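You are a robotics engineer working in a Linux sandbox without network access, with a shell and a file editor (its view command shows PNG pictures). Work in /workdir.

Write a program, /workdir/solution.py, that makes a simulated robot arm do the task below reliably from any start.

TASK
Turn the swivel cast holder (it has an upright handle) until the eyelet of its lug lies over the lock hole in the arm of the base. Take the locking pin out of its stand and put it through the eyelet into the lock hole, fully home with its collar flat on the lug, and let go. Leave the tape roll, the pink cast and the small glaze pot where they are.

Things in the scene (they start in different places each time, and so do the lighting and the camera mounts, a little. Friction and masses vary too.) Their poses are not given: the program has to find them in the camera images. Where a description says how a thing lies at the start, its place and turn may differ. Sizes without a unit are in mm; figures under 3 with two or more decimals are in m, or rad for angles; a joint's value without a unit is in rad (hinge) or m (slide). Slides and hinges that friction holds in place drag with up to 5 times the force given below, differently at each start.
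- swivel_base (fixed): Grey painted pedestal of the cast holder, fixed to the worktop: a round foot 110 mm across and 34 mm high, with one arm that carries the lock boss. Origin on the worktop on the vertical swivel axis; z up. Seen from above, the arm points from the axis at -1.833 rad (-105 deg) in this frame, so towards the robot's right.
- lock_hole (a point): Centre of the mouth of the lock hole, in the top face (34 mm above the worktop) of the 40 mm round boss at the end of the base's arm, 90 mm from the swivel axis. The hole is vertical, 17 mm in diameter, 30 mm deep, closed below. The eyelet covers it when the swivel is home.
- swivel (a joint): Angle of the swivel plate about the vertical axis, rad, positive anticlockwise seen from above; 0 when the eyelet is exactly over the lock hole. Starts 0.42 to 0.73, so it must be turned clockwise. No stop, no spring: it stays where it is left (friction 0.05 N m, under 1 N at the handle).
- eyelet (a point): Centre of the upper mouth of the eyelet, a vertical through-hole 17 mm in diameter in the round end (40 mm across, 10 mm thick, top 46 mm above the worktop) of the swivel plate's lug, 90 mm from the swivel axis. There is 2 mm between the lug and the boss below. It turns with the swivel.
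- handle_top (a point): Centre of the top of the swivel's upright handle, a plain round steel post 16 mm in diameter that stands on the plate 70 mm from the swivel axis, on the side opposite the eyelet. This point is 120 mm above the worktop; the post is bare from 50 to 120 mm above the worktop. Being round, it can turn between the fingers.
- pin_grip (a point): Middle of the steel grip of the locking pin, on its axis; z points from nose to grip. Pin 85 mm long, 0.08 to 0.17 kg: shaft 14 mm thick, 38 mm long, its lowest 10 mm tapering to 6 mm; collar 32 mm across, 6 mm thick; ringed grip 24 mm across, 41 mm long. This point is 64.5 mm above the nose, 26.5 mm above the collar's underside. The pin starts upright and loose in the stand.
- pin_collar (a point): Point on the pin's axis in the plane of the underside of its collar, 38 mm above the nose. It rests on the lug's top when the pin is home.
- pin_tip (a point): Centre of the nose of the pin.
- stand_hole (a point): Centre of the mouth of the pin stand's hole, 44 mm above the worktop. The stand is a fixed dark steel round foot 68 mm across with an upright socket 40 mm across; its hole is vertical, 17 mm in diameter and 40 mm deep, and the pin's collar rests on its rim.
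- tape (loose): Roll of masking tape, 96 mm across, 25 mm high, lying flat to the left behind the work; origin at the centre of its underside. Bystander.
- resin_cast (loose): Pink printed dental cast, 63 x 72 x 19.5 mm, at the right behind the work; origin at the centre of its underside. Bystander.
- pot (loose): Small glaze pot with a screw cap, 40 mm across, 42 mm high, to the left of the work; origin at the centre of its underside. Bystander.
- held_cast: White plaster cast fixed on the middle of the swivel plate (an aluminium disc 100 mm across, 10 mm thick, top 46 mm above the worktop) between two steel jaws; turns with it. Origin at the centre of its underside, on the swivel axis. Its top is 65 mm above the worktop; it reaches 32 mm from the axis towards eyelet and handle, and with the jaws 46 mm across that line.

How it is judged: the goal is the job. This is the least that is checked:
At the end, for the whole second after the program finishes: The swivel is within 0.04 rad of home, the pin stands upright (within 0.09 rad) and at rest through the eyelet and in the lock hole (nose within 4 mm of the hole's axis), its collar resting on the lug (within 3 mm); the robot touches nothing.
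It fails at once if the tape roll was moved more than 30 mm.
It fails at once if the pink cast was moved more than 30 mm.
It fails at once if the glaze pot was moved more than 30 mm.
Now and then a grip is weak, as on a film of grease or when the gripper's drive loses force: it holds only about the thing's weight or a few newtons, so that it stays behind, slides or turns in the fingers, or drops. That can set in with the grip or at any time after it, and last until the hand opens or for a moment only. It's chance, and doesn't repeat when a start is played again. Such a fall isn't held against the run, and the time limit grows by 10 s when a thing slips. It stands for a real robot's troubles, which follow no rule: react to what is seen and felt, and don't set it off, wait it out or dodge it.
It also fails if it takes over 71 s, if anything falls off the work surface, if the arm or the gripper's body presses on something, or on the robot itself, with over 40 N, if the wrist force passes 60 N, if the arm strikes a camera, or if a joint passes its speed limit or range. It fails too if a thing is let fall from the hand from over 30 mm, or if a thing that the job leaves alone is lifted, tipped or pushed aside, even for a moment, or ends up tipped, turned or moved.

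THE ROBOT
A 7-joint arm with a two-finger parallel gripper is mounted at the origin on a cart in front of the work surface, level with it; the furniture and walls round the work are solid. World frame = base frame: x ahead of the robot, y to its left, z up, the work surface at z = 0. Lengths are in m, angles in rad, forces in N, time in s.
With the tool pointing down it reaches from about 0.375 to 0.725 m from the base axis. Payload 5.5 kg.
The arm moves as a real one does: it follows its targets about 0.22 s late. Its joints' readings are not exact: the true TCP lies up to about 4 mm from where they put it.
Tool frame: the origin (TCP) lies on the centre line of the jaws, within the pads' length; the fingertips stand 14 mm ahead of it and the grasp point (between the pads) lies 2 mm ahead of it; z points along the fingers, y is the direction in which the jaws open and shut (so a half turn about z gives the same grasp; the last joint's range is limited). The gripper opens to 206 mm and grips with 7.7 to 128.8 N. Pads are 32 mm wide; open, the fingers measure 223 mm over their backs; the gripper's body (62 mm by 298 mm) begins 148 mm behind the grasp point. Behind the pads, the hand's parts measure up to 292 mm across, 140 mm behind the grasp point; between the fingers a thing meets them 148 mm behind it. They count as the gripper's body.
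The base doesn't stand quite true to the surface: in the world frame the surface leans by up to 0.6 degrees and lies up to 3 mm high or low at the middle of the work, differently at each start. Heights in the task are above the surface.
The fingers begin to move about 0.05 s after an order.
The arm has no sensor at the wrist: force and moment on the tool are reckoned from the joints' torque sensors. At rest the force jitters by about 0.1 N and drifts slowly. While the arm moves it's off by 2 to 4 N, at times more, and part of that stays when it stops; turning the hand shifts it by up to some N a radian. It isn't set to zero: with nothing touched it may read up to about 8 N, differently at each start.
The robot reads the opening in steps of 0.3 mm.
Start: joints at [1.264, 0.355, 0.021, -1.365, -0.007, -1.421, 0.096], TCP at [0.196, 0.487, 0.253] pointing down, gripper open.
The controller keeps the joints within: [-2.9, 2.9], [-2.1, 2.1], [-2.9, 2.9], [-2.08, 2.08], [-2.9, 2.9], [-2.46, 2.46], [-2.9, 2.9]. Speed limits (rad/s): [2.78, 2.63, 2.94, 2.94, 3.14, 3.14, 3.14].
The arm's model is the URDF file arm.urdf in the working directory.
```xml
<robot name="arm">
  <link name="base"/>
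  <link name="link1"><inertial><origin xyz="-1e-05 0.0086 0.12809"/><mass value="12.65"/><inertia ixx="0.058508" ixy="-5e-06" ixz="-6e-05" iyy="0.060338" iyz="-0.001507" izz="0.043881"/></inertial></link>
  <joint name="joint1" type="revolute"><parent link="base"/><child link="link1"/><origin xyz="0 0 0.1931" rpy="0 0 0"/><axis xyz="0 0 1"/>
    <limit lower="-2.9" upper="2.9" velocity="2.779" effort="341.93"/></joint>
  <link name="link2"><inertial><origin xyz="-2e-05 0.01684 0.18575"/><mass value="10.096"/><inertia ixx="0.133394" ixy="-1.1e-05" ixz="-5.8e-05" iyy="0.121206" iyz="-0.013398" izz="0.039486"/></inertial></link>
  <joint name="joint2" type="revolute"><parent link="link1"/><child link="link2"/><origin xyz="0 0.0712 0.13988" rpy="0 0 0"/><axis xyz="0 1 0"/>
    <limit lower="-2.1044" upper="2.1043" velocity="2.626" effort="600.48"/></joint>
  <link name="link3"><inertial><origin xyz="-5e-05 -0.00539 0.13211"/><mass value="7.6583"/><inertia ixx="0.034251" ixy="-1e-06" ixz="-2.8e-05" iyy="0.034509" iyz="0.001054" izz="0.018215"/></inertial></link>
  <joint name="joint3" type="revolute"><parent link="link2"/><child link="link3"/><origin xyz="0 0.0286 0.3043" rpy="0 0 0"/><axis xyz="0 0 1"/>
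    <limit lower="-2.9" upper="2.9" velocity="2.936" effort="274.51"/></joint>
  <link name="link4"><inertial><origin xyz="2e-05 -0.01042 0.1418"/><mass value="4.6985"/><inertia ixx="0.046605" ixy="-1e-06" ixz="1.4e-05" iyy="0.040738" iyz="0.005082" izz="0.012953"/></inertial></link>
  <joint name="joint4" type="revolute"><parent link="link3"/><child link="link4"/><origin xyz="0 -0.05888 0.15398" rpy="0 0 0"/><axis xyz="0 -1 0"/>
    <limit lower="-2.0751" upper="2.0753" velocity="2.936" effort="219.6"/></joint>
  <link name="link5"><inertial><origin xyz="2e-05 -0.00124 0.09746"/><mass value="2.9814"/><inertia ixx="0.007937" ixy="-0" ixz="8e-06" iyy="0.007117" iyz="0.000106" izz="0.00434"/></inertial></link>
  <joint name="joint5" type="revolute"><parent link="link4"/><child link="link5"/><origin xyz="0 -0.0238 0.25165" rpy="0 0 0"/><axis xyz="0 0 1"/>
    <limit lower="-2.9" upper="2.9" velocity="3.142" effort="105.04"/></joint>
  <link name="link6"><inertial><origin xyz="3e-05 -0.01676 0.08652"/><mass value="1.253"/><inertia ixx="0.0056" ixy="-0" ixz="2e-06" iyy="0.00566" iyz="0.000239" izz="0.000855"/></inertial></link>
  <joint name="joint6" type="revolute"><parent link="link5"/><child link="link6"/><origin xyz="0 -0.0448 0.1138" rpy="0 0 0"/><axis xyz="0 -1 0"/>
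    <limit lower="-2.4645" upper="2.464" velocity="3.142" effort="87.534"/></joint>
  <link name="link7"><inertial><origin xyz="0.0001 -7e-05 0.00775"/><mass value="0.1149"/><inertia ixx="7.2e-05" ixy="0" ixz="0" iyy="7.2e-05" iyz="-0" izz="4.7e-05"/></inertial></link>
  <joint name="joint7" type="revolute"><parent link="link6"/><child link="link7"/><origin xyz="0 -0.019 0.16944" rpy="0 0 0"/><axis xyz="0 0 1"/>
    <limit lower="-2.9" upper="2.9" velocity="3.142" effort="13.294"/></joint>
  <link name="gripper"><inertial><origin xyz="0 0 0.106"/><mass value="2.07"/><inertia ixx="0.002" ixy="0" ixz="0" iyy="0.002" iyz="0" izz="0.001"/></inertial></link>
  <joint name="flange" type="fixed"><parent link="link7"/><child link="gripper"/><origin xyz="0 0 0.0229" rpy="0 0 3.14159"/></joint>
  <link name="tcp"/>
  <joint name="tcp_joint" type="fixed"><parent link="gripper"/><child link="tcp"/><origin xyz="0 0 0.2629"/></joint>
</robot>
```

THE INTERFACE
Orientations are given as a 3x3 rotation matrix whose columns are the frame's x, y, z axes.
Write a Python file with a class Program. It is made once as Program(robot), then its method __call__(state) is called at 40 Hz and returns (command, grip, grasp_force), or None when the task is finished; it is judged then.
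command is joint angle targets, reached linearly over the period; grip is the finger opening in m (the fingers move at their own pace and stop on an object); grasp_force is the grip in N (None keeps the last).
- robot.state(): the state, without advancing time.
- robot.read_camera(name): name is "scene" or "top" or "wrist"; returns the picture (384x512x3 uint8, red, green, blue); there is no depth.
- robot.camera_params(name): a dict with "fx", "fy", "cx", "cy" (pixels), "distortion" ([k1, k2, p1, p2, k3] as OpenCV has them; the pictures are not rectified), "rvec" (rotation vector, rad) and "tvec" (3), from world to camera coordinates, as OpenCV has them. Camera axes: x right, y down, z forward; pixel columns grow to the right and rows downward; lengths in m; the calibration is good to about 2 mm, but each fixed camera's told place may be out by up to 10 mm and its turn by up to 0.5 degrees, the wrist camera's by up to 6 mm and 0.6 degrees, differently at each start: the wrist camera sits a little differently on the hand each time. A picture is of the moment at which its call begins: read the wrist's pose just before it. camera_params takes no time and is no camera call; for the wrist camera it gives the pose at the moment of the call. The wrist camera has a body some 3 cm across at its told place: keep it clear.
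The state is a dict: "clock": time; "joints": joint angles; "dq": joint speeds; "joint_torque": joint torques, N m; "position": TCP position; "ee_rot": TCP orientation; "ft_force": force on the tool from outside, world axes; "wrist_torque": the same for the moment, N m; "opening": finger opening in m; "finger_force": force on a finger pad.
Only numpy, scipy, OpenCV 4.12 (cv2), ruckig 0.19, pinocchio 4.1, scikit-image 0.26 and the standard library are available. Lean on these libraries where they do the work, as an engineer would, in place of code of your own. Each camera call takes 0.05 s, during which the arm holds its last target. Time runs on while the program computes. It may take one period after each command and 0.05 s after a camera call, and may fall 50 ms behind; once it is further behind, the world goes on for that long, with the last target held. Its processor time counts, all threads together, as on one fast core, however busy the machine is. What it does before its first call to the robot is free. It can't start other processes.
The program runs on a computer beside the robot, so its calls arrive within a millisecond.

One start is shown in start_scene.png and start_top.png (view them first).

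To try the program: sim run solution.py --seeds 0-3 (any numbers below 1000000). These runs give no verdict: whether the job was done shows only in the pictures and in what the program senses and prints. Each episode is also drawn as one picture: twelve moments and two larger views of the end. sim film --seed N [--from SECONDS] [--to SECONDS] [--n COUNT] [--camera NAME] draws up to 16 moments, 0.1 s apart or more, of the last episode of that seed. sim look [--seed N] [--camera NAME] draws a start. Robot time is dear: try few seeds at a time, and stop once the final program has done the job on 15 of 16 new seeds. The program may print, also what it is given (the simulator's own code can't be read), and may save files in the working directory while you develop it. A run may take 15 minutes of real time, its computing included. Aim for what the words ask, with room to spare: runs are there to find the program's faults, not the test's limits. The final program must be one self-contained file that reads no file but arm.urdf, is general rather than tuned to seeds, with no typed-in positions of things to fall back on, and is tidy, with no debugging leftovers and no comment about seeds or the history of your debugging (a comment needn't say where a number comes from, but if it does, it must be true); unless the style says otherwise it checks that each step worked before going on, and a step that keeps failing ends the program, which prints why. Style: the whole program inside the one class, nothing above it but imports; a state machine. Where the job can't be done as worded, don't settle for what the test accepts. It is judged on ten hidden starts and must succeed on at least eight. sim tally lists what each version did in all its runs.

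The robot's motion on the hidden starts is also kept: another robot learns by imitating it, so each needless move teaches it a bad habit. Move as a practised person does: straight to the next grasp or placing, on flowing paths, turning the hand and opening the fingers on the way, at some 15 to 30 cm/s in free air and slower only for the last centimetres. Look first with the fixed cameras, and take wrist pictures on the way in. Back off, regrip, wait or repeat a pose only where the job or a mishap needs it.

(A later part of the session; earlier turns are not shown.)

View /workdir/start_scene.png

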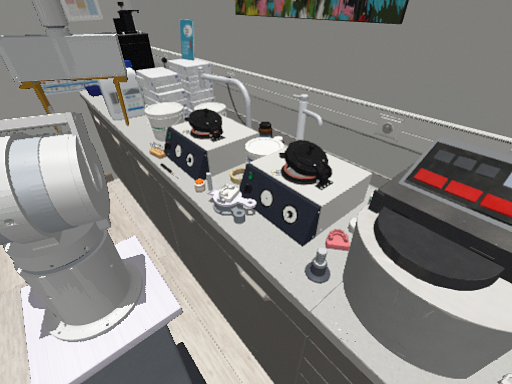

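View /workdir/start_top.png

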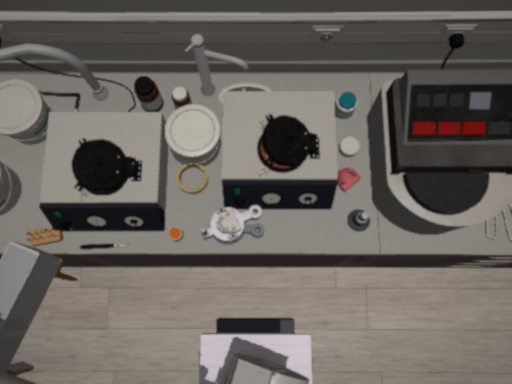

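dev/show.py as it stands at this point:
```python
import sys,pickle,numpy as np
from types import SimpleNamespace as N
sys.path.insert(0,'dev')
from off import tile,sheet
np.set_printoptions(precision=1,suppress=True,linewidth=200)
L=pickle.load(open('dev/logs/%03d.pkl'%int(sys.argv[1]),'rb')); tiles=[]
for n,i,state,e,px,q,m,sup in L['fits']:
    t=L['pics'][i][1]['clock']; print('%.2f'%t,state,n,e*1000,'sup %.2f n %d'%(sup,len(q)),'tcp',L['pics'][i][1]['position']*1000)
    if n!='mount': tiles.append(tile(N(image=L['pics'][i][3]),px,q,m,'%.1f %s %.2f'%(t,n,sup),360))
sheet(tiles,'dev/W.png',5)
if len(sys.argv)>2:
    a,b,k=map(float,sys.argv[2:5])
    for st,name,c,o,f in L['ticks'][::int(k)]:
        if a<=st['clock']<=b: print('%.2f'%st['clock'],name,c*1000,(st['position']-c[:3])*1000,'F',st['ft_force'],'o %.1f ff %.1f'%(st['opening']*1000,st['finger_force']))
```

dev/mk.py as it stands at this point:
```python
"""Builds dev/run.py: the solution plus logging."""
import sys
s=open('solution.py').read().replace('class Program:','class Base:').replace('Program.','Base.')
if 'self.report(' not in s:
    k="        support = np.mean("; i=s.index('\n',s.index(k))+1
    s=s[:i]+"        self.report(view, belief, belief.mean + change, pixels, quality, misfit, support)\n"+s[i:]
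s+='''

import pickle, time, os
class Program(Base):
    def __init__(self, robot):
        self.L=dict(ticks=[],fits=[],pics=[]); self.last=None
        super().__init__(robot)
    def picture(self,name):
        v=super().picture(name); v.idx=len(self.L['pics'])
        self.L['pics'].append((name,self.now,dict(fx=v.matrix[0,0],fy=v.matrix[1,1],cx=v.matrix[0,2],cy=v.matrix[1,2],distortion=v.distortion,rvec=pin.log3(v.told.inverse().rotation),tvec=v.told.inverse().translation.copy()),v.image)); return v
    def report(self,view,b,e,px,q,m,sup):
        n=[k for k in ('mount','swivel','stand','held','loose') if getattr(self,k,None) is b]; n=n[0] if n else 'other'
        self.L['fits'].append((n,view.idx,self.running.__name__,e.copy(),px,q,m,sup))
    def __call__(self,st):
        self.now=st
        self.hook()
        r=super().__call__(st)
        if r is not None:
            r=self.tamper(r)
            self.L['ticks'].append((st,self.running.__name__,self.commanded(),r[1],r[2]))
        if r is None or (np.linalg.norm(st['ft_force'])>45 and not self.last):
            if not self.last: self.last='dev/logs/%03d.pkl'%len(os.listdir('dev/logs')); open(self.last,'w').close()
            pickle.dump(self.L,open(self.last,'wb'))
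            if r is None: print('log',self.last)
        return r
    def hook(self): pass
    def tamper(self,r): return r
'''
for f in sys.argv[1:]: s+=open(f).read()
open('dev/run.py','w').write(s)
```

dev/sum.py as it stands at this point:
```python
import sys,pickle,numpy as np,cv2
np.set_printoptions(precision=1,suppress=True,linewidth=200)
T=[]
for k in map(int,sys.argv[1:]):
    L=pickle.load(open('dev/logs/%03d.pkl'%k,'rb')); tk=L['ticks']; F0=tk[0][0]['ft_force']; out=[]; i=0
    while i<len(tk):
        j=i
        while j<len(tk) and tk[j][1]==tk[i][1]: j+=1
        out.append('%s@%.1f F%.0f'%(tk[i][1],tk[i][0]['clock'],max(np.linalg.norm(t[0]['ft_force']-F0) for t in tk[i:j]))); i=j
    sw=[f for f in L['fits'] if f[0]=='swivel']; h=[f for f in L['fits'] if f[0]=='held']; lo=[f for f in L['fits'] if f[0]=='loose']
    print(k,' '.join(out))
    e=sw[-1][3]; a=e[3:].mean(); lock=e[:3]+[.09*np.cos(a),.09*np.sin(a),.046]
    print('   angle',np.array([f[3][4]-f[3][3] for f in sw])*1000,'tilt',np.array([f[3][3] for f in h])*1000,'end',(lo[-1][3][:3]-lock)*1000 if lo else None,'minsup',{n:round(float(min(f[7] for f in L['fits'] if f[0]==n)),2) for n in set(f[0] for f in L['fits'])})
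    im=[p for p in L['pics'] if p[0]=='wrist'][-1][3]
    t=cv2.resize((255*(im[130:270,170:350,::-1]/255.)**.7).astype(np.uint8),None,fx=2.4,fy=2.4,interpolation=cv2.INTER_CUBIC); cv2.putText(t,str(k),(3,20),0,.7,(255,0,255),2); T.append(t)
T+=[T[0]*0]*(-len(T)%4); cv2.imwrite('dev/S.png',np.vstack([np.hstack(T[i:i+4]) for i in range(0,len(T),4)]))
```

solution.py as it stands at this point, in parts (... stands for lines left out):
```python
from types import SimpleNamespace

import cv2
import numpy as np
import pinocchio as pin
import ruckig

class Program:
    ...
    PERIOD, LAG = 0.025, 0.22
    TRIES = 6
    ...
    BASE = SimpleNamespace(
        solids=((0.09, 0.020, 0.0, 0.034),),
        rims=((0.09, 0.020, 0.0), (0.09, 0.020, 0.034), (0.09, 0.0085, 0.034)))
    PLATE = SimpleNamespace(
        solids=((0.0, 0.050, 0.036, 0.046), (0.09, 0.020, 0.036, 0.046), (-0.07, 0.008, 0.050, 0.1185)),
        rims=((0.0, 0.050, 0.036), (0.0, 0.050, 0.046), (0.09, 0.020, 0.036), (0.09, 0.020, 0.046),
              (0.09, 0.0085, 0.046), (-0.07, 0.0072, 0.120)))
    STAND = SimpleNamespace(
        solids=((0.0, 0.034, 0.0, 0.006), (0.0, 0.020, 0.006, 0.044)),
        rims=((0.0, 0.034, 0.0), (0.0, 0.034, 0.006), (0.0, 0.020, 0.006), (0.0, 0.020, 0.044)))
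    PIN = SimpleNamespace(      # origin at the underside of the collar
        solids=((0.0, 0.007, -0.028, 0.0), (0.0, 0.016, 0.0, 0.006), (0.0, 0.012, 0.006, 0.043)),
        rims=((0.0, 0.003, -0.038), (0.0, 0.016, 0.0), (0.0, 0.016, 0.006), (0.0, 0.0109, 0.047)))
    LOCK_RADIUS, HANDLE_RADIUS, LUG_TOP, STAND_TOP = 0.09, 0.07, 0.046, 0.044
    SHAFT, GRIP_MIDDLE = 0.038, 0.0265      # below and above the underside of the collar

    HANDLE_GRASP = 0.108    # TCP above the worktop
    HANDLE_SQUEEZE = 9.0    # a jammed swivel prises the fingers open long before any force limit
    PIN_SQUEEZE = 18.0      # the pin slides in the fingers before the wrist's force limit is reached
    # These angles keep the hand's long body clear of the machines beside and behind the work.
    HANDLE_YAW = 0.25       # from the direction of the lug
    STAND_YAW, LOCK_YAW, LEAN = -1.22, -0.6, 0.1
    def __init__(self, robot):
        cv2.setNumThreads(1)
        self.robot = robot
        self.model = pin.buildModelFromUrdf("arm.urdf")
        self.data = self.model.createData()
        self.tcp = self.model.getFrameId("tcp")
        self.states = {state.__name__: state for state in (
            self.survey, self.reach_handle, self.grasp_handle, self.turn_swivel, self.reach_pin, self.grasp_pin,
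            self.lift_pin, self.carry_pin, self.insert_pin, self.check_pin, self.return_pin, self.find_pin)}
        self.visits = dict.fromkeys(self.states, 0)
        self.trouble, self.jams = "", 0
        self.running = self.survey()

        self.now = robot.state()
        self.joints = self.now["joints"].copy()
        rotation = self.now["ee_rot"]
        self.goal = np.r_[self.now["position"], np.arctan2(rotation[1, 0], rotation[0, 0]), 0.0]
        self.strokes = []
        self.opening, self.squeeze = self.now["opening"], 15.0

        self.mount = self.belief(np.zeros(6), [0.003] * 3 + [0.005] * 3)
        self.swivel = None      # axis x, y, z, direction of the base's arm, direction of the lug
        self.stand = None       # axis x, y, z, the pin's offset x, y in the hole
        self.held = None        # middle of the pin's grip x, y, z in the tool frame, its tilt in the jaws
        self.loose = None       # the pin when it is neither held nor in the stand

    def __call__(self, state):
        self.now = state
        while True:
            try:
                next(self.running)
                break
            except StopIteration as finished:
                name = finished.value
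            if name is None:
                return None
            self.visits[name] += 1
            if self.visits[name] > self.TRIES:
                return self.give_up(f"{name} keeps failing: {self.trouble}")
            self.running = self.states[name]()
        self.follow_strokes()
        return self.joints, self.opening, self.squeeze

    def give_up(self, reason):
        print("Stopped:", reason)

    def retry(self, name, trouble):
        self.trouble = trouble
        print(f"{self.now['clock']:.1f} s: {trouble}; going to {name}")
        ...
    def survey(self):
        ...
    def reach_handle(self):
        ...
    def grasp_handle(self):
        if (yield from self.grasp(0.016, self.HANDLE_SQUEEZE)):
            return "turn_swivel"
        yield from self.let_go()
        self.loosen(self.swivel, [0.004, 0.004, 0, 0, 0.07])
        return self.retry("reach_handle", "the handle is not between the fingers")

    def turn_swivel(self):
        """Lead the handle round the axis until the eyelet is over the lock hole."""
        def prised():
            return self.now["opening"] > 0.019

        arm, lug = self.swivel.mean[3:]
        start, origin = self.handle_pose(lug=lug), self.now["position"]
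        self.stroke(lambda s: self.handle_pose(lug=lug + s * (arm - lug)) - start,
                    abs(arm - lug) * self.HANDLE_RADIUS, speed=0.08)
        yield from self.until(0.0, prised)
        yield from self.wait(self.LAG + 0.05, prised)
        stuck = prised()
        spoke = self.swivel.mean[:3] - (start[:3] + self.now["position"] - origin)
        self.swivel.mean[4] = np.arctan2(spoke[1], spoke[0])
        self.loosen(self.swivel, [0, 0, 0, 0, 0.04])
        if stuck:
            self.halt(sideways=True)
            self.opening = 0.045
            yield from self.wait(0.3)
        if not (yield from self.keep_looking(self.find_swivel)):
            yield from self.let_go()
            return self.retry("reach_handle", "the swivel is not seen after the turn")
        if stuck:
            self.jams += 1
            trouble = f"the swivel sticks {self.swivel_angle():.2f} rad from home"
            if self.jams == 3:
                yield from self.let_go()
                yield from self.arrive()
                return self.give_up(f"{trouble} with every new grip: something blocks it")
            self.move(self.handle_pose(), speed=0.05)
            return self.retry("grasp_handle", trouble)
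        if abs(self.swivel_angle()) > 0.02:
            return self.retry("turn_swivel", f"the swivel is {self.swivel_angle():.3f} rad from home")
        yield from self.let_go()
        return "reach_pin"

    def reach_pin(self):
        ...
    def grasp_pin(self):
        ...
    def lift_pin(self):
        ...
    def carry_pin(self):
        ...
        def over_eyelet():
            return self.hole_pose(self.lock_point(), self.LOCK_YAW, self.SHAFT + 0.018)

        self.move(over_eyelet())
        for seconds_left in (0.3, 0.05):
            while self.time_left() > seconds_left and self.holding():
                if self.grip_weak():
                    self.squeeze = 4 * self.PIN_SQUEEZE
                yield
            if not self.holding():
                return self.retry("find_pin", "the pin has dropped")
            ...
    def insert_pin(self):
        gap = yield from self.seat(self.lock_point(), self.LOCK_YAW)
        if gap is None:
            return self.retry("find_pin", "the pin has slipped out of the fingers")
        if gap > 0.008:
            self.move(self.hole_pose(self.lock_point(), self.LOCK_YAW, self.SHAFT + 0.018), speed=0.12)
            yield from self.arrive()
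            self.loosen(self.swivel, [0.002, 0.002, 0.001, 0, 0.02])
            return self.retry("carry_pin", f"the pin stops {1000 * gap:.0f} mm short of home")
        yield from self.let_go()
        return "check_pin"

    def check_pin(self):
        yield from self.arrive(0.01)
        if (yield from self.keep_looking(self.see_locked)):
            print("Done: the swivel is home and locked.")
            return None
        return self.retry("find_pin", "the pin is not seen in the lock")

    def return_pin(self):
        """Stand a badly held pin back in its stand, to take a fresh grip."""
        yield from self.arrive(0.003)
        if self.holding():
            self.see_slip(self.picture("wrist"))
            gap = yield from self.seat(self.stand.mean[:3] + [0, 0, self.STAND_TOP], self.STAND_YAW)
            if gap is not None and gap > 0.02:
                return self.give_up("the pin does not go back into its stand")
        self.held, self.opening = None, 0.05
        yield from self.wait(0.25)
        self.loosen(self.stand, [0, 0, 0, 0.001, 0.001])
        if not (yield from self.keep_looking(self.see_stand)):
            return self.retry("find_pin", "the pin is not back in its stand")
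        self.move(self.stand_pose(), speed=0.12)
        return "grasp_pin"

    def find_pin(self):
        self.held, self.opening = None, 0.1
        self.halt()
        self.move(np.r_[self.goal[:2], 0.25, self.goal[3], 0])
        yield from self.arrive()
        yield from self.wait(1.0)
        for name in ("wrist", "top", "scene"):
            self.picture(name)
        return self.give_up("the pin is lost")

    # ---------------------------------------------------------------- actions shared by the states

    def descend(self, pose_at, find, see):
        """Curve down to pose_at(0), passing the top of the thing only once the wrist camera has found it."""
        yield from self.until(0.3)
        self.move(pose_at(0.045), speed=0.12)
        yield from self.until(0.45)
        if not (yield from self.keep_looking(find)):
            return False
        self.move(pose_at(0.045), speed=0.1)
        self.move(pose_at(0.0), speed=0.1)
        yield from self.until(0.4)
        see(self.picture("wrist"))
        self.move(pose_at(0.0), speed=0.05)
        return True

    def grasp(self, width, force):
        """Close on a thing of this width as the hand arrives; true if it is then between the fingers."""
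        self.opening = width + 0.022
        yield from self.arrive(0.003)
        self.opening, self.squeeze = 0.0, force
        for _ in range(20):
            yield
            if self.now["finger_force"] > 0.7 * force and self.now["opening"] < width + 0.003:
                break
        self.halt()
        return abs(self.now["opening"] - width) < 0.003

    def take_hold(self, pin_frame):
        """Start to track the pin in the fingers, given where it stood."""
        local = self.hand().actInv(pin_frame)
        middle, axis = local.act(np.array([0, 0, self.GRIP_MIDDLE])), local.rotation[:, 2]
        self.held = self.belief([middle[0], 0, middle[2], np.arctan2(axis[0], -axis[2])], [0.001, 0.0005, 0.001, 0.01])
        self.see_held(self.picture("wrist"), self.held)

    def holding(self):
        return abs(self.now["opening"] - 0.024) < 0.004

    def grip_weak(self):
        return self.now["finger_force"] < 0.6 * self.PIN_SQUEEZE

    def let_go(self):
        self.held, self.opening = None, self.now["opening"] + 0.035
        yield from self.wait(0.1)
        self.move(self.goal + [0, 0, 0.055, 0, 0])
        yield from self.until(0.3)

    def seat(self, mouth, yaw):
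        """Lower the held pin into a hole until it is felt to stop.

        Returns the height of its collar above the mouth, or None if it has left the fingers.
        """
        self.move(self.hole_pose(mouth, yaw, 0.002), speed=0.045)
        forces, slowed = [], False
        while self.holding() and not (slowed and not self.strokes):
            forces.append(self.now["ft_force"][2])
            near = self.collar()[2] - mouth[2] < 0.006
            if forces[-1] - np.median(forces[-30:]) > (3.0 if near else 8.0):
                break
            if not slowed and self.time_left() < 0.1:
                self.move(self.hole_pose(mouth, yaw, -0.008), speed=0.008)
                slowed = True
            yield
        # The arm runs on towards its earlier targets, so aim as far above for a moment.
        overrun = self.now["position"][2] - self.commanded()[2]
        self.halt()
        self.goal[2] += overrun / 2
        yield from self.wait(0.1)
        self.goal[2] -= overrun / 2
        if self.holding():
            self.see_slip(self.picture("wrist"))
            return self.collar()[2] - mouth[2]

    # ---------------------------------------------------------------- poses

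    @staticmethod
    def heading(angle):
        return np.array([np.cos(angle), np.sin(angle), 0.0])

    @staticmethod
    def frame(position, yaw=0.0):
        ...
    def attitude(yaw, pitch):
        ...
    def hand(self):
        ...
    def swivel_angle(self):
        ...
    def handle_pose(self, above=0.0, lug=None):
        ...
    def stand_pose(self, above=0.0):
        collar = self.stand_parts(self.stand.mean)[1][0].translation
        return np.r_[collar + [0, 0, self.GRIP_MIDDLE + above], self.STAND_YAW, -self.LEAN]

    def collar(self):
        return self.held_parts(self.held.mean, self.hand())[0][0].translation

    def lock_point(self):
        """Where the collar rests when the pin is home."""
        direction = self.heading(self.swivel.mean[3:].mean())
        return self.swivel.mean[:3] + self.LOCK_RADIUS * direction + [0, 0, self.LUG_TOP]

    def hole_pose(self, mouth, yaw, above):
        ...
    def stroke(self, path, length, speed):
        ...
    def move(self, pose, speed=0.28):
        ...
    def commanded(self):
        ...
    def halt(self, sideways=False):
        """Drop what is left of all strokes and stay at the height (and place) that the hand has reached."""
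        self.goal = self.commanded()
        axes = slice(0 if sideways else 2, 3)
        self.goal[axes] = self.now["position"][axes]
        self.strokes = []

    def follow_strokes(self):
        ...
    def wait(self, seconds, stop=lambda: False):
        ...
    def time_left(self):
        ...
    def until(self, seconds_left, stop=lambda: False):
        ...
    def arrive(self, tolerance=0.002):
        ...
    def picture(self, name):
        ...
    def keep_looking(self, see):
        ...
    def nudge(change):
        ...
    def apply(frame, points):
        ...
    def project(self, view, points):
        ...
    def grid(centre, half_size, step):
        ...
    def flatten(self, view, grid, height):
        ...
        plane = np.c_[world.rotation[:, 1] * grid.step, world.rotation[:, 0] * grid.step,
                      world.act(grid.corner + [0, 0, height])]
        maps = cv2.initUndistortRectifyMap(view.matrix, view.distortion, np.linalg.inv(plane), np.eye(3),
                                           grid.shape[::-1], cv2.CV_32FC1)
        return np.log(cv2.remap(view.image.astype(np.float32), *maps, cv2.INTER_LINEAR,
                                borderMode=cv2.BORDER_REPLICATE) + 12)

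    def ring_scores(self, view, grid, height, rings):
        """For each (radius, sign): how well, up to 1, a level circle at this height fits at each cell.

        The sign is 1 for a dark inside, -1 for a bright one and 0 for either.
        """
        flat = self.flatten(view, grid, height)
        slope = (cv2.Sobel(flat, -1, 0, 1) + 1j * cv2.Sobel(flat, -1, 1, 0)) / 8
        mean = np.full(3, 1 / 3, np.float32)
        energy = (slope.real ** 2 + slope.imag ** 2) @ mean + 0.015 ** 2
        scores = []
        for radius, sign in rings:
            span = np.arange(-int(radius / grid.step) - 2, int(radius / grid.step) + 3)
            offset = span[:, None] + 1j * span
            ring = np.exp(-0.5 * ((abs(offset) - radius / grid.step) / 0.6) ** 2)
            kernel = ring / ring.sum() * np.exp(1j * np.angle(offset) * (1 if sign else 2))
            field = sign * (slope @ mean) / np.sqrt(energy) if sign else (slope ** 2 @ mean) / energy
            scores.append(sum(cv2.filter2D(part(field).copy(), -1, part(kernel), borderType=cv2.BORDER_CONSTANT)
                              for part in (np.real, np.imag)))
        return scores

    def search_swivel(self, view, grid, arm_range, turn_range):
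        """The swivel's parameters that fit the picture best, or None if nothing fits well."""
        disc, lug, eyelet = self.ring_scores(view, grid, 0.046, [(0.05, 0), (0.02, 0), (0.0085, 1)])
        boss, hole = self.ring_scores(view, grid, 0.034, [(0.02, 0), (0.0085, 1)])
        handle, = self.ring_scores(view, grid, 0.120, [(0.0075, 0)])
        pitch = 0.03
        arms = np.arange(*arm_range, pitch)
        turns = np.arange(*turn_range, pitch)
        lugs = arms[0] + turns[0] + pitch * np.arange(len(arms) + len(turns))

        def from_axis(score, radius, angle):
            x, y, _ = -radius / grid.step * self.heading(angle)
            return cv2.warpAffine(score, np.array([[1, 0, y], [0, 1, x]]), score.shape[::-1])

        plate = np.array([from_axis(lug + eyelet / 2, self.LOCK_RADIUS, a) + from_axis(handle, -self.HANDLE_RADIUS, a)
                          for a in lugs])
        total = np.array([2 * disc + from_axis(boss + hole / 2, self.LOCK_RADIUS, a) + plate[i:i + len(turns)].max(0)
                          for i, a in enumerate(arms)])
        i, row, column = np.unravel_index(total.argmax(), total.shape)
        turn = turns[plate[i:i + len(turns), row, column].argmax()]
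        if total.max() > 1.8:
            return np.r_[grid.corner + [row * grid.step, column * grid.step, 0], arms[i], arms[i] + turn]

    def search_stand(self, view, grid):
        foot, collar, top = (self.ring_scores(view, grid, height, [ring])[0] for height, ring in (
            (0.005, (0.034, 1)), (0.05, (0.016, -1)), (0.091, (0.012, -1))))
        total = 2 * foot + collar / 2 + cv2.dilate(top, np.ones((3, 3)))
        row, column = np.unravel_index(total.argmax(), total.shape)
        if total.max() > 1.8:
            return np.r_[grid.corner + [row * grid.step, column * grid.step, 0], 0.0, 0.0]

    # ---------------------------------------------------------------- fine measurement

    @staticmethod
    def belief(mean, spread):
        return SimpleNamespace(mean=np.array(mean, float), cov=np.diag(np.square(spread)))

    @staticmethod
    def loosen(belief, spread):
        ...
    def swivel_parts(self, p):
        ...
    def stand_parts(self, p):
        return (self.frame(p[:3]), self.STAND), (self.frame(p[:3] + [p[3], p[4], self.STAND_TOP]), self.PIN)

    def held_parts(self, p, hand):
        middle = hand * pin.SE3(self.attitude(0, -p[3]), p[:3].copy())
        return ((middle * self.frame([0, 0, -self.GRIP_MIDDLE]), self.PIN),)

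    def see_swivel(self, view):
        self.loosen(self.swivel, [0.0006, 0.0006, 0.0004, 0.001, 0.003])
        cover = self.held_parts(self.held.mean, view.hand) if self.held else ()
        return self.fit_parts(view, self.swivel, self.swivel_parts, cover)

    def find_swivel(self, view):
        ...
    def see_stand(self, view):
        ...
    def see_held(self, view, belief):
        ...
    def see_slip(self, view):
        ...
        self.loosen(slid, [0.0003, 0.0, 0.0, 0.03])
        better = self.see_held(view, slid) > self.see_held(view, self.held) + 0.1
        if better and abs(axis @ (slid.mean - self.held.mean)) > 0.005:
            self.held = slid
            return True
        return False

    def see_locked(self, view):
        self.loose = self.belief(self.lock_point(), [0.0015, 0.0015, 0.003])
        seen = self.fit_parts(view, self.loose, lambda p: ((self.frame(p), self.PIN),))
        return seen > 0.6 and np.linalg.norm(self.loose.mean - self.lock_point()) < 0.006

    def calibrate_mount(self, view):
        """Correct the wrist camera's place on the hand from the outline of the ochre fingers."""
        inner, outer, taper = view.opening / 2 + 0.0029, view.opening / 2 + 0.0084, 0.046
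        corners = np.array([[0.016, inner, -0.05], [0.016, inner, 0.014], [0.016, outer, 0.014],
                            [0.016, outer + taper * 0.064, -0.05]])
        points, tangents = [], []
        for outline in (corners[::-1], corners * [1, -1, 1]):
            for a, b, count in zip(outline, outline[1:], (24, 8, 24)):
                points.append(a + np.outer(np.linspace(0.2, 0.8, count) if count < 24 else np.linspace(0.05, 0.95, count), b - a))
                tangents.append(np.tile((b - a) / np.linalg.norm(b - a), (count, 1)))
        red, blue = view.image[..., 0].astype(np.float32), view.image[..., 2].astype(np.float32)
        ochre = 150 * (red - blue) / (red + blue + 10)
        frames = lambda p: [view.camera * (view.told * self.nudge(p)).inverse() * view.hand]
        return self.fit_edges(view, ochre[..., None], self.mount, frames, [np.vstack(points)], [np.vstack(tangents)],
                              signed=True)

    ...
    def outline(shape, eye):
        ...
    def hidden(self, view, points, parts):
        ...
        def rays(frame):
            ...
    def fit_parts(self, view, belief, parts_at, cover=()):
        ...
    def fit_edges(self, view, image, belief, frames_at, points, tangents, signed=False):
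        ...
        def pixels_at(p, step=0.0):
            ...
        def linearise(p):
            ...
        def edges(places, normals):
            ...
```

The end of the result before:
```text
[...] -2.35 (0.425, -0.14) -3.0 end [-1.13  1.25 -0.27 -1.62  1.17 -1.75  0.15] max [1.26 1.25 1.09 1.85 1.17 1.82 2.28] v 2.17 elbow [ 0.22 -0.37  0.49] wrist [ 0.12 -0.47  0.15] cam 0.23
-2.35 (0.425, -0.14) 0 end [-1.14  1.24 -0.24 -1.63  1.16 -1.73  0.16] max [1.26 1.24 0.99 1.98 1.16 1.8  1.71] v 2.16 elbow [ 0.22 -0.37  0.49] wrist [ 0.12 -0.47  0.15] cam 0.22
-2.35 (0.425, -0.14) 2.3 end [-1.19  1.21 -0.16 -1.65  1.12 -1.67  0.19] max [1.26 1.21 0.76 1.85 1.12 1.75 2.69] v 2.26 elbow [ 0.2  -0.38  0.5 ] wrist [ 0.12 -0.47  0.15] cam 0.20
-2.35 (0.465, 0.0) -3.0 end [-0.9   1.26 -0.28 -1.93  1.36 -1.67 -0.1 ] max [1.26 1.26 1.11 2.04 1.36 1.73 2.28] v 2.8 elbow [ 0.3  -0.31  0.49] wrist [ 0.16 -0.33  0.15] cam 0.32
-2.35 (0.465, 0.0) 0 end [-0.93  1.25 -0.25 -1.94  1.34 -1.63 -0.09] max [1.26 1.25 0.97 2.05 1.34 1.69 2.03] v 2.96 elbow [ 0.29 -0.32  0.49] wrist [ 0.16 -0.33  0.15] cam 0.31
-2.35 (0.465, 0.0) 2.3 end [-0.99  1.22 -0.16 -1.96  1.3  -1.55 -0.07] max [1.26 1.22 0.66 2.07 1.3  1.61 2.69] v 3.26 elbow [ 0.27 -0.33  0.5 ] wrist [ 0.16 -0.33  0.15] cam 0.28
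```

```bash
cd /workdir; cp solution.py dev/v2.py; python - <<'E'
s=open('solution.py').read()
def sub(a,b,new):
    global s
    i=s.index(a); j=s.index(b,i) if b else len(s); s=s[:i]+new+s[j:]
def rep(a,b):
    global s
    assert a in s,a
    s=s.replace(a,b)
rep("from types import","from collections import deque\nfrom types import")
rep("    LOCK_RADIUS, HANDLE_RADIUS,","""    RINGED_PIN = SimpleNamespace(       # the pin seen from the side
        solids=PIN.solids, rims=PIN.rims + tuple((0.0, 0.012, 0.015 + 0.008 * i) for i in range(4)))
    LOCK_RADIUS, HANDLE_RADIUS,""")
rep("self.return_pin, self.find_pin)}","self.return_pin,\n            self.find_pin, self.grasp_fallen_pin, self.raise_fallen_pin)}")
rep('self.trouble, self.jams = "", 0','self.trouble, self.jams, self.pin_lost = "", 0, False')
rep("        self.strokes = []\n        self.opening, self.squeeze","        self.strokes, self.lift_forces = [], deque(maxlen=30)\n        self.opening, self.squeeze")
rep("        self.loose = None       # the pin when it is neither held nor in the stand\n","        self.fallen = None      # middle of the lying pin's grip x, y, z, direction and rise of its nose\n")
rep("        self.now = state\n        while","        self.now = state\n        self.lift_forces.append(state[\"ft_force\"][2])\n        while")
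rep("        stuck = prised()\n","        stuck = prised()\n        self.jams += stuck and self.now[\"finger_force\"] > 0.7 * self.HANDLE_SQUEEZE\n")
rep("            self.jams += 1\n","")
rep("self.jams == 3","self.jams == 2")
rep("{trouble} with every new grip: something blocks it","{trouble} against a sound grip: something blocks it, and it is not forced")
rep('''        yield from self.let_go()
        return "reach_pin"
''','''        yield from self.let_go()
        return "find_pin" if self.pin_lost else "reach_pin"
''')
s=s.replace("self.lock_point(), self.LOCK_YAW","self.lock_point(), self.lock_yaw()")
rep("self.keep_looking(self.see_locked)","self.keep_looking(lambda view: self.see_standing(view, self.lock_point()))")
rep("self.stand.mean[:3] + [0, 0, self.STAND_TOP], self.STAND_YAW","self.stand_point(), self.STAND_YAW")
rep("    def lock_point(self):",'''    def stand_point(self):
        return self.stand.mean[:3] + [0, 0, self.STAND_TOP]

    def fallen_pose(self, above=0.0):
        """Across the grip of the lying pin, leaning away from its nose, the fingertips just off the worktop."""
        middle, nose, pitch = self.fallen.mean[:3], self.fallen.mean[3], -0.26
        bearing = np.arctan2(middle[1], middle[0])
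        yaw = bearing + np.clip((nose - bearing + np.pi) % (2 * np.pi) - np.pi, -2.7, 2.7)
        return np.r_[middle + [0, 0, above] - self.attitude(yaw, pitch) @ [0.002, 0, 0.009], yaw, pitch]

    def lock_yaw(self):
        """A pin picked up lying is inserted with the hand on its side, out over the front edge of the worktop."""
        x, y, _ = self.lock_point()
        return self.LOCK_YAW if self.held.mean[3] > -0.8 else 0.55 * np.arctan2(y, x) - 2.2

    def lock_point(self):''')
sub("    def find_pin(","    # ---------------------------------------------------------------- actions",'''    def find_pin(self):
        """Look down on the work after a mishap, and take the job up from where things are."""
        self.held, self.opening, self.pin_lost = None, 0.06, True
        self.halt()
        yield from self.wait(0.15)
        self.move(np.r_[self.goal[:2], 0.2, self.goal[3:]], speed=0.2)
        yield from self.until(0.3)
        if self.goal[4] > 0.5:
            self.move(np.r_[self.goal[:4], 0.0], speed=0.13)
            yield from self.until(0.3)
        between = (self.lock_point() + self.stand_point()) / 2
        self.move(np.r_[between[0] - 0.02, between[1] + 0.03, 0.23, -0.3, 0.0])
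        yield from self.arrive()
        self.loosen(self.swivel, [0.002, 0.002, 0.001, 0, 0.08])
        if self.find_swivel(self.picture("wrist")) and abs(self.swivel_angle()) > 0.04:
            return self.retry("reach_handle", "the swivel has been knocked from home")
        for _ in range(4):
            view = self.picture("wrist")
            if self.see_standing(view, self.lock_point()):
                return self.finish()
            if self.see_standing(view, self.stand_point()):
                return "reach_pin"
            if self.find_fallen(view, self.grid(np.r_[between[:2], self.swivel.mean[2]], (0.14, 0.3), 0.002)):
                return "grasp_fallen_pin"
            yield from self.wait(0.5)
        return self.give_up(f"{self.trouble}, and it is nowhere to be seen")

    def grasp_fallen_pin(self):
        self.move(self.fallen_pose(0.17), speed=0.24)
        yield from self.arrive()
        self.loosen(self.fallen, [0.008, 0.008, 0, 0, 0])
        if not (yield from self.keep_looking(self.see_fallen)):
            return self.retry("find_pin", "the fallen pin has rolled away")
        # The hand ends up lower than the machines near it, so it feels its way down.
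        self.opening = 0.046
        for above, speed in ((0.1, 0.15), (0.03, 0.03), (0.0, 0.025)):
            self.move(self.fallen_pose(above), speed)
            if (yield from self.feel(0.05, lambda: 8.0)):
                break
            self.see_fallen(self.picture("wrist"))
        else:
            yield from self.arrive()
        if self.now["position"][2] > self.fallen_pose(0.004)[2]:
            yield from self.let_go()
            yield from self.arrive()
            return self.give_up("the pin has fallen where the hand has no room to grasp it")
        if not (yield from self.grasp(0.024, self.PIN_SQUEEZE)):
            return self.retry("find_pin", "the fallen pin is not between the fingers")
        self.take_hold(self.fallen_parts(self.fallen.mean)[0][0], 0.04)
        return "raise_fallen_pin"

    def raise_fallen_pin(self):
        """Lift the pin clear, then tip the hand over above the lock until the pin hangs nose down."""
        def slipping():
            return self.grip_weak() or not self.holding()

        self.move(np.r_[self.goal[:2], 0.2, self.goal[3:]], speed=0.2)
        yield from self.until(0.3, slipping)
        if slipping() and self.now["position"][2] < 0.03:
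            return self.retry("find_pin", "the fallen pin slips as it is lifted")
        self.move(np.r_[self.lock_point()[:2], 0.22, self.lock_yaw(), 0.0], speed=0.24)
        yield from self.until(0.3)
        self.move(self.hole_pose(self.lock_point(), self.lock_yaw(), self.SHAFT + 0.05), speed=0.13)
        yield from self.arrive()
        if not self.holding():
            return self.retry("find_pin", "the pin has dropped")
        self.loosen(self.held, [0.002, 0, 0.001, 0.05])
        self.loosen(self.swivel, [0.003, 0.003, 0.003, 0.005, 0.005])
        yield from self.keep_looking(self.see_swivel)
        return "carry_pin"

''')
rep("    def take_hold(self, pin_frame):","    def take_hold(self, pin_frame, tilt_doubt=0.01):")
rep("        self.held = self.belief([middle[0], 0, middle[2], np.arctan2(axis[0], -axis[2])], [0.001, 0.0005, 0.001, 0.01])","        tilt = np.arctan2(axis[0], -axis[2])\n        self.held = self.belief([middle[0], 0, middle[2], tilt], [0.001, 0.0005, 0.001, tilt_doubt])")
rep('''            print("Done: the swivel is home and locked.")
            return None
''','''            return self.finish()
''')
rep("    def give_up(self","    def finish(self):\n        print(\"Done: the swivel is home and locked.\")\n\n    def give_up(self")
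rep("        if not (yield from self.keep_looking(self.see_stand)):\n            return self.retry(\"find_pin\", \"the pin is not back","        if not (yield from self.keep_looking(self.see_stand)):\n            return self.retry(\"find_pin\", \"the pin is not back")
sub("    def seat(","    # ---------------------------------------------------------------- poses",'''    def feel(self, seconds_left, limit, stop=lambda: False):
        """Go on downwards; if the hand is pushed up by over limit() newtons, stop there and return true."""
        def touching():
            return self.lift_forces[-1] - np.median(self.lift_forces) > limit()

        yield from self.until(seconds_left, lambda: touching() or stop())
        if not touching():
            return False
        # The arm runs on towards its earlier targets, so aim a little above for a moment.
        rebound = (self.now["position"][2] - self.commanded()[2]) / 2
        self.halt()
        self.goal[2] += rebound
        yield from self.wait(0.1)
        self.goal[2] -= rebound
        return True

    def seat(self, mouth, yaw):
        """Lower the held pin into a hole until it is felt to stop.

        Returns the height of its collar above the mouth, or None if it has left the fingers.
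        """
        def limit():
            return 3.0 if self.collar()[2] - mouth[2] < 0.006 else 8.0

        for above, speed, seconds_left in ((0.002, 0.045, 0.1), (-0.008, 0.008, 0.0)):
            self.move(self.hole_pose(mouth, yaw, above), speed)
            if (yield from self.feel(seconds_left, limit, lambda: not self.holding())):
                break
        self.halt()
        if self.holding():
            self.see_slip(self.picture("wrist"))
            return self.collar()[2] - mouth[2]

''')
rep("    def see_swivel(self",'''    def fallen_parts(self, p):
        middle = pin.SE3(pin.rpy.rpyToMatrix(0.0, -np.pi / 2 - p[4], p[3]), p[:3].copy())
        return ((middle * self.frame([0, 0, -self.GRIP_MIDDLE]), self.RINGED_PIN),)

    def see_swivel(self''')
rep("self.frame([0, 0, -self.GRIP_MIDDLE]), self.PIN),)","self.frame([0, 0, -self.GRIP_MIDDLE]), self.PIN if p[3] > -0.8 else self.RINGED_PIN),)")
sub("    def see_locked(","    def calibrate_mount",'''    def see_standing(self, view, mouth):
        """True if the pin stands upright with its collar on the mouth of this hole."""
        collar = self.belief(mouth, [0.002, 0.002, 0.003])
        found = self.fit_parts(view, collar, lambda p: ((self.frame(p), self.PIN),))
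        return found > 0.62 and np.linalg.norm(collar.mean - mouth) < 0.007

    def see_fallen(self, view):
        self.loosen(self.fallen, [0.001, 0.001, 0.0005, 0.03, 0.01])
        return self.fit_parts(view, self.fallen, self.fallen_parts) > 0.55

    def find_fallen(self, view, grid):
        """Measure the lying pin at the search's best few places and keep the one that fits best."""
        guesses = [self.belief(guess, [0.002, 0.002, 0.002, 0.08, 0.03]) for guess in self.search_fallen(view, grid)]
        fits = [self.fit_parts(view, guess, self.fallen_parts) for guess in guesses]
        self.fallen = guesses[np.argmax(fits)]
        return max(fits) > 0.55

''')
sub("    def ring_scores(","    def search_swivel",'''    def slope_field(self, view, grid, height, sign=0):
        """The picture's edges on the grid as complex numbers of size up to 1.

        With a sign they point up (1) or down (-1) the brightness; without, their angle is doubled,
        so that it does not matter which side of the edge is the brighter.
        """
        flat = self.flatten(view, grid, height)
        slope = (cv2.Sobel(flat, -1, 0, 1) + 1j * cv2.Sobel(flat, -1, 1, 0)) / 8
        mean = np.full(3, 1 / 3, np.float32)
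        energy = (slope.real ** 2 + slope.imag ** 2) @ mean + 0.015 ** 2
        return sign * (slope @ mean) / np.sqrt(energy) if sign else (slope ** 2 @ mean) / energy

    @staticmethod
    def match(field, kernel):
        return sum(cv2.filter2D(part(field).copy(), -1, part(kernel), borderType=cv2.BORDER_CONSTANT)
                   for part in (np.real, np.imag))

    def ring_score(self, view, grid, height, radius, sign=0):
        """How well, up to 1, a level circle fits at each cell; sign 1 asks for a dark inside, -1 a bright one."""
        span = np.arange(-int(radius / grid.step) - 2, int(radius / grid.step) + 3)
        offset = span[:, None] + 1j * span
        ring = np.exp(-0.5 * ((abs(offset) - radius / grid.step) / 0.6) ** 2)
        kernel = ring / ring.sum() * np.exp(1j * np.angle(offset) * (1 if sign else 2))
        return self.match(self.slope_field(view, grid, height, sign), kernel)

''')
sub("        disc, lug, eyelet =","        pitch = 0.03",'''        def ring(*args):
            return self.ring_score(view, grid, *args)

        disc, handle = ring(0.046, 0.05), ring(0.120, 0.0075)
        lug, boss = (ring(height, 0.02) + ring(height, 0.0085, 1) / 2 for height in (0.046, 0.034))
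''')
rep("from_axis(lug + eyelet / 2,","from_axis(lug,"); rep("from_axis(boss + hole / 2,","from_axis(boss,")
rep("self.ring_scores(view, grid, height, [ring])[0] for height, ring in (\n            (0.005, (0.034, 1)), (0.05, (0.016, -1)), (0.091, (0.012, -1))))","self.ring_score(view, grid, *ring) for ring in (\n            (0.005, 0.034, 1), (0.05, 0.016, -1), (0.091, 0.012, -1)))")
rep("    # ---------------------------------------------------------------- fine",'''    def search_fallen(self, view, grid):
        """The three likeliest places of a pin that lies on its collar and the end of its grip."""
        height, rise, half = 0.014, 0.1, int(0.07 / grid.step)
        field = self.slope_field(view, grid, height)
        frame, shape = self.fallen_parts(np.array([0, 0, 0, 0, rise]))[0]
        points, tangents = self.outline(shape, frame.actInv(np.array([0, 0, 0.4])))
        points, tangents = self.apply(frame, points), tangents @ frame.rotation.T
        upper = points[:, 2] > -0.002
        places, along = points[upper] @ [1, 1j, 0], tangents[upper] @ [1, 1j, 0]
        noses, scores = np.arange(-np.pi, np.pi, 0.13), []
        for turn in np.exp(1j * noses):
            cells = np.round(places * turn / grid.step)
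            kernel = np.zeros((2 * half + 1,) * 2, complex)
            np.add.at(kernel, (cells.real.astype(int) + half, cells.imag.astype(int) + half), -(along * turn) ** 2)
            scores.append(self.match(field, kernel))
        best, guesses = np.max(scores, 0), []
        for _ in range(3):
            row, column = np.unravel_index(best.argmax(), best.shape)
            nose = noses[np.argmax([score[row, column] for score in scores])]
            guesses.append(np.r_[grid.corner + [row * grid.step, column * grid.step, height], nose, rise])
            cv2.circle(best, (int(column), int(row)), 3, 0, -1)
        return guesses

    # ---------------------------------------------------------------- fine''')
open('solution.py','w').write(s)
m=open('dev/mk.py').read().replace("'held','loose'","'held','fallen'")
open('dev/mk.py','w').write(m)
m=open('dev/sum.py').read().replace("if f[0]=='loose'","if f[0]=='other' and len(f[3])==3")
open('dev/sum.py','w').write(m)
E
cat > dev/drop.py <<'E'
    def lift_pin(self):
        if getattr(self,'dropped',0): return (yield from super().lift_pin())
        self.dropped=1
        r=np.random.default_rng(int(self.stand.mean[0]*1e6))
        self.move(self.goal+[0,0,.06,0,0],.12); yield from self.until(.2)
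        a,b=self.stand_point(),self.lock_point()
        at=a+(b-a)*r.uniform(.35,.65); at[0]=min(at[0],.46); yaw=r.uniform(-1.2,1.2); pitch=r.choice([-.45,.25])
        print('drop at',at,yaw,pitch)
        self.move(np.r_[at[:2],.13,yaw,pitch]); yield from self.until(.2)
        self.move(np.r_[at[:2],.078,yaw,pitch],.1); yield from self.arrive()
        self.opening=.06; yield from self.wait(.4)
        return self.retry('find_pin','the pin has dropped')
E
python dev/mk.py dev/drop.py; sim run dev/run.py --seeds 205; python dev/show.py 21
```

View /workdir/dev/W.png

```text
seed 205: ran (19.67 s, 2.02 s of it while the program computed)
  peaks (forces smoothed over 0.04 s; joint_speed as a share of its limit): {'wrist_N': 17.25, 'joint_speed': 0.78}
  printed:
    drop at [ 0.44846977 -0.20430072  0.04274237] 0.9939083813268315 -0.45
    12.0 s: the pin has dropped; going to find_pin
    Stopped: the pin has dropped, and it is nowhere to be seen
    log dev/logs/021.pkl
seed 205 drawn, picture: /workdir/pics/film_30_205.png
1 run
0.00 survey mount [ 2.   3.8  0.9 -1.1  0.8 -3. ] sup 1.00 n 112 tcp [195.4 486.9 252.1]
1.77 reach_handle mount [ 1.8  3.8  1.  -1.2  0.7 -4. ] sup 1.00 n 112 tcp [319.4 259.  229.3]
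2.72 reach_handle swivel [  469.6   -19.     -1.4 -1769.  -1189.7] sup 0.76 n 389 tcp [427.7  56.4 207.4]
3.09 reach_handle swivel [  469.5   -18.5    -1.4 -1769.4 -1188.5] sup 0.77 n 392 tcp [437.9  48.  172.2]
4.89 turn_swivel swivel [  469.    -18.1    -1.2 -1769.6 -1777.8] sup 0.62 n 289 tcp [483.6  50.2 105.7]
6.79 reach_pin stand [ 446.4 -284.5   -3.    -0.2   -0.2] sup 0.91 n 268 tcp [ 455.8 -207.8  160. ]
7.04 reach_pin stand [ 446.6 -283.6   -2.5   -0.2    0. ] sup 0.94 n 272 tcp [ 451.  -261.3  159.9]
7.42 reach_pin stand [ 446.6 -282.7   -2.9   -0.1    0.1] sup 0.90 n 273 tcp [ 452.  -283.7  133.8]
8.19 grasp_pin held [ -0.8   0.2   1.  107.3] sup 0.89 n 63 tcp [ 447.1 -283.2   68.7]
14.37 find_pin swivel [  469.2   -16.9    -1.7 -1770.1 -1778.3] sup 0.78 n 387 tcp [ 430.3 -164.6  230.8]
14.42 find_pin other [ 451.2 -109.4   43.3] sup 0.50 n 104 tcp [ 429.5 -164.6  230.8]
14.42 find_pin other [ 449.  -280.9   39.4] sup 0.54 n 112 tcp [ 429.5 -164.6  230.8]
14.42 find_pin other [ 367.5 -169.5   12.6 1506.4  101.9] sup 0.37 n 286 tcp [ 429.5 -164.6  230.8]
15.46 find_pin other [ 454.  -108.    43.4] sup 0.43 n 103 tcp [ 428.7 -164.5  230. ]
15.46 find_pin other [ 450.  -281.7   39.6] sup 0.51 n 112 tcp [ 428.7 -164.5  230. ]
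15.46 find_pin other [ 522.3 -186.1   12.6 1428.   100.9] sup 0.39 n 307 tcp [ 428.7 -164.5  230. ]
16.38 find_pin other [ 453.9 -108.    43.4] sup 0.44 n 103 tcp [ 428.7 -164.5  230. ]
16.38 find_pin other [ 449.8 -281.6   39.4] sup 0.52 n 112 tcp [ 428.7 -164.5  230. ]
16.38 find_pin other [ 522.2 -186.1   12.5 1428.9  102.6] sup 0.43 n 307 tcp [ 428.7 -164.5  230. ]
16.38 find_pin other [  528.1    -3.3    11.6 -1589.8    99.9] sup 0.37 n 279 tcp [ 428.7 -164.5  230. ]
17.28 find_pin other [ 453.6 -108.2   43.5] sup 0.41 n 103 tcp [ 428.7 -164.5  230. ]
17.28 find_pin other [ 448.8 -280.8   39.5] sup 0.53 n 112 tcp [ 428.7 -164.5  230. ]
17.28 find_pin other [  528.8    -3.2    11.7 -1602.1    98.8] sup 0.35 n 279 tcp [ 428.7 -164.5  230. ]
```

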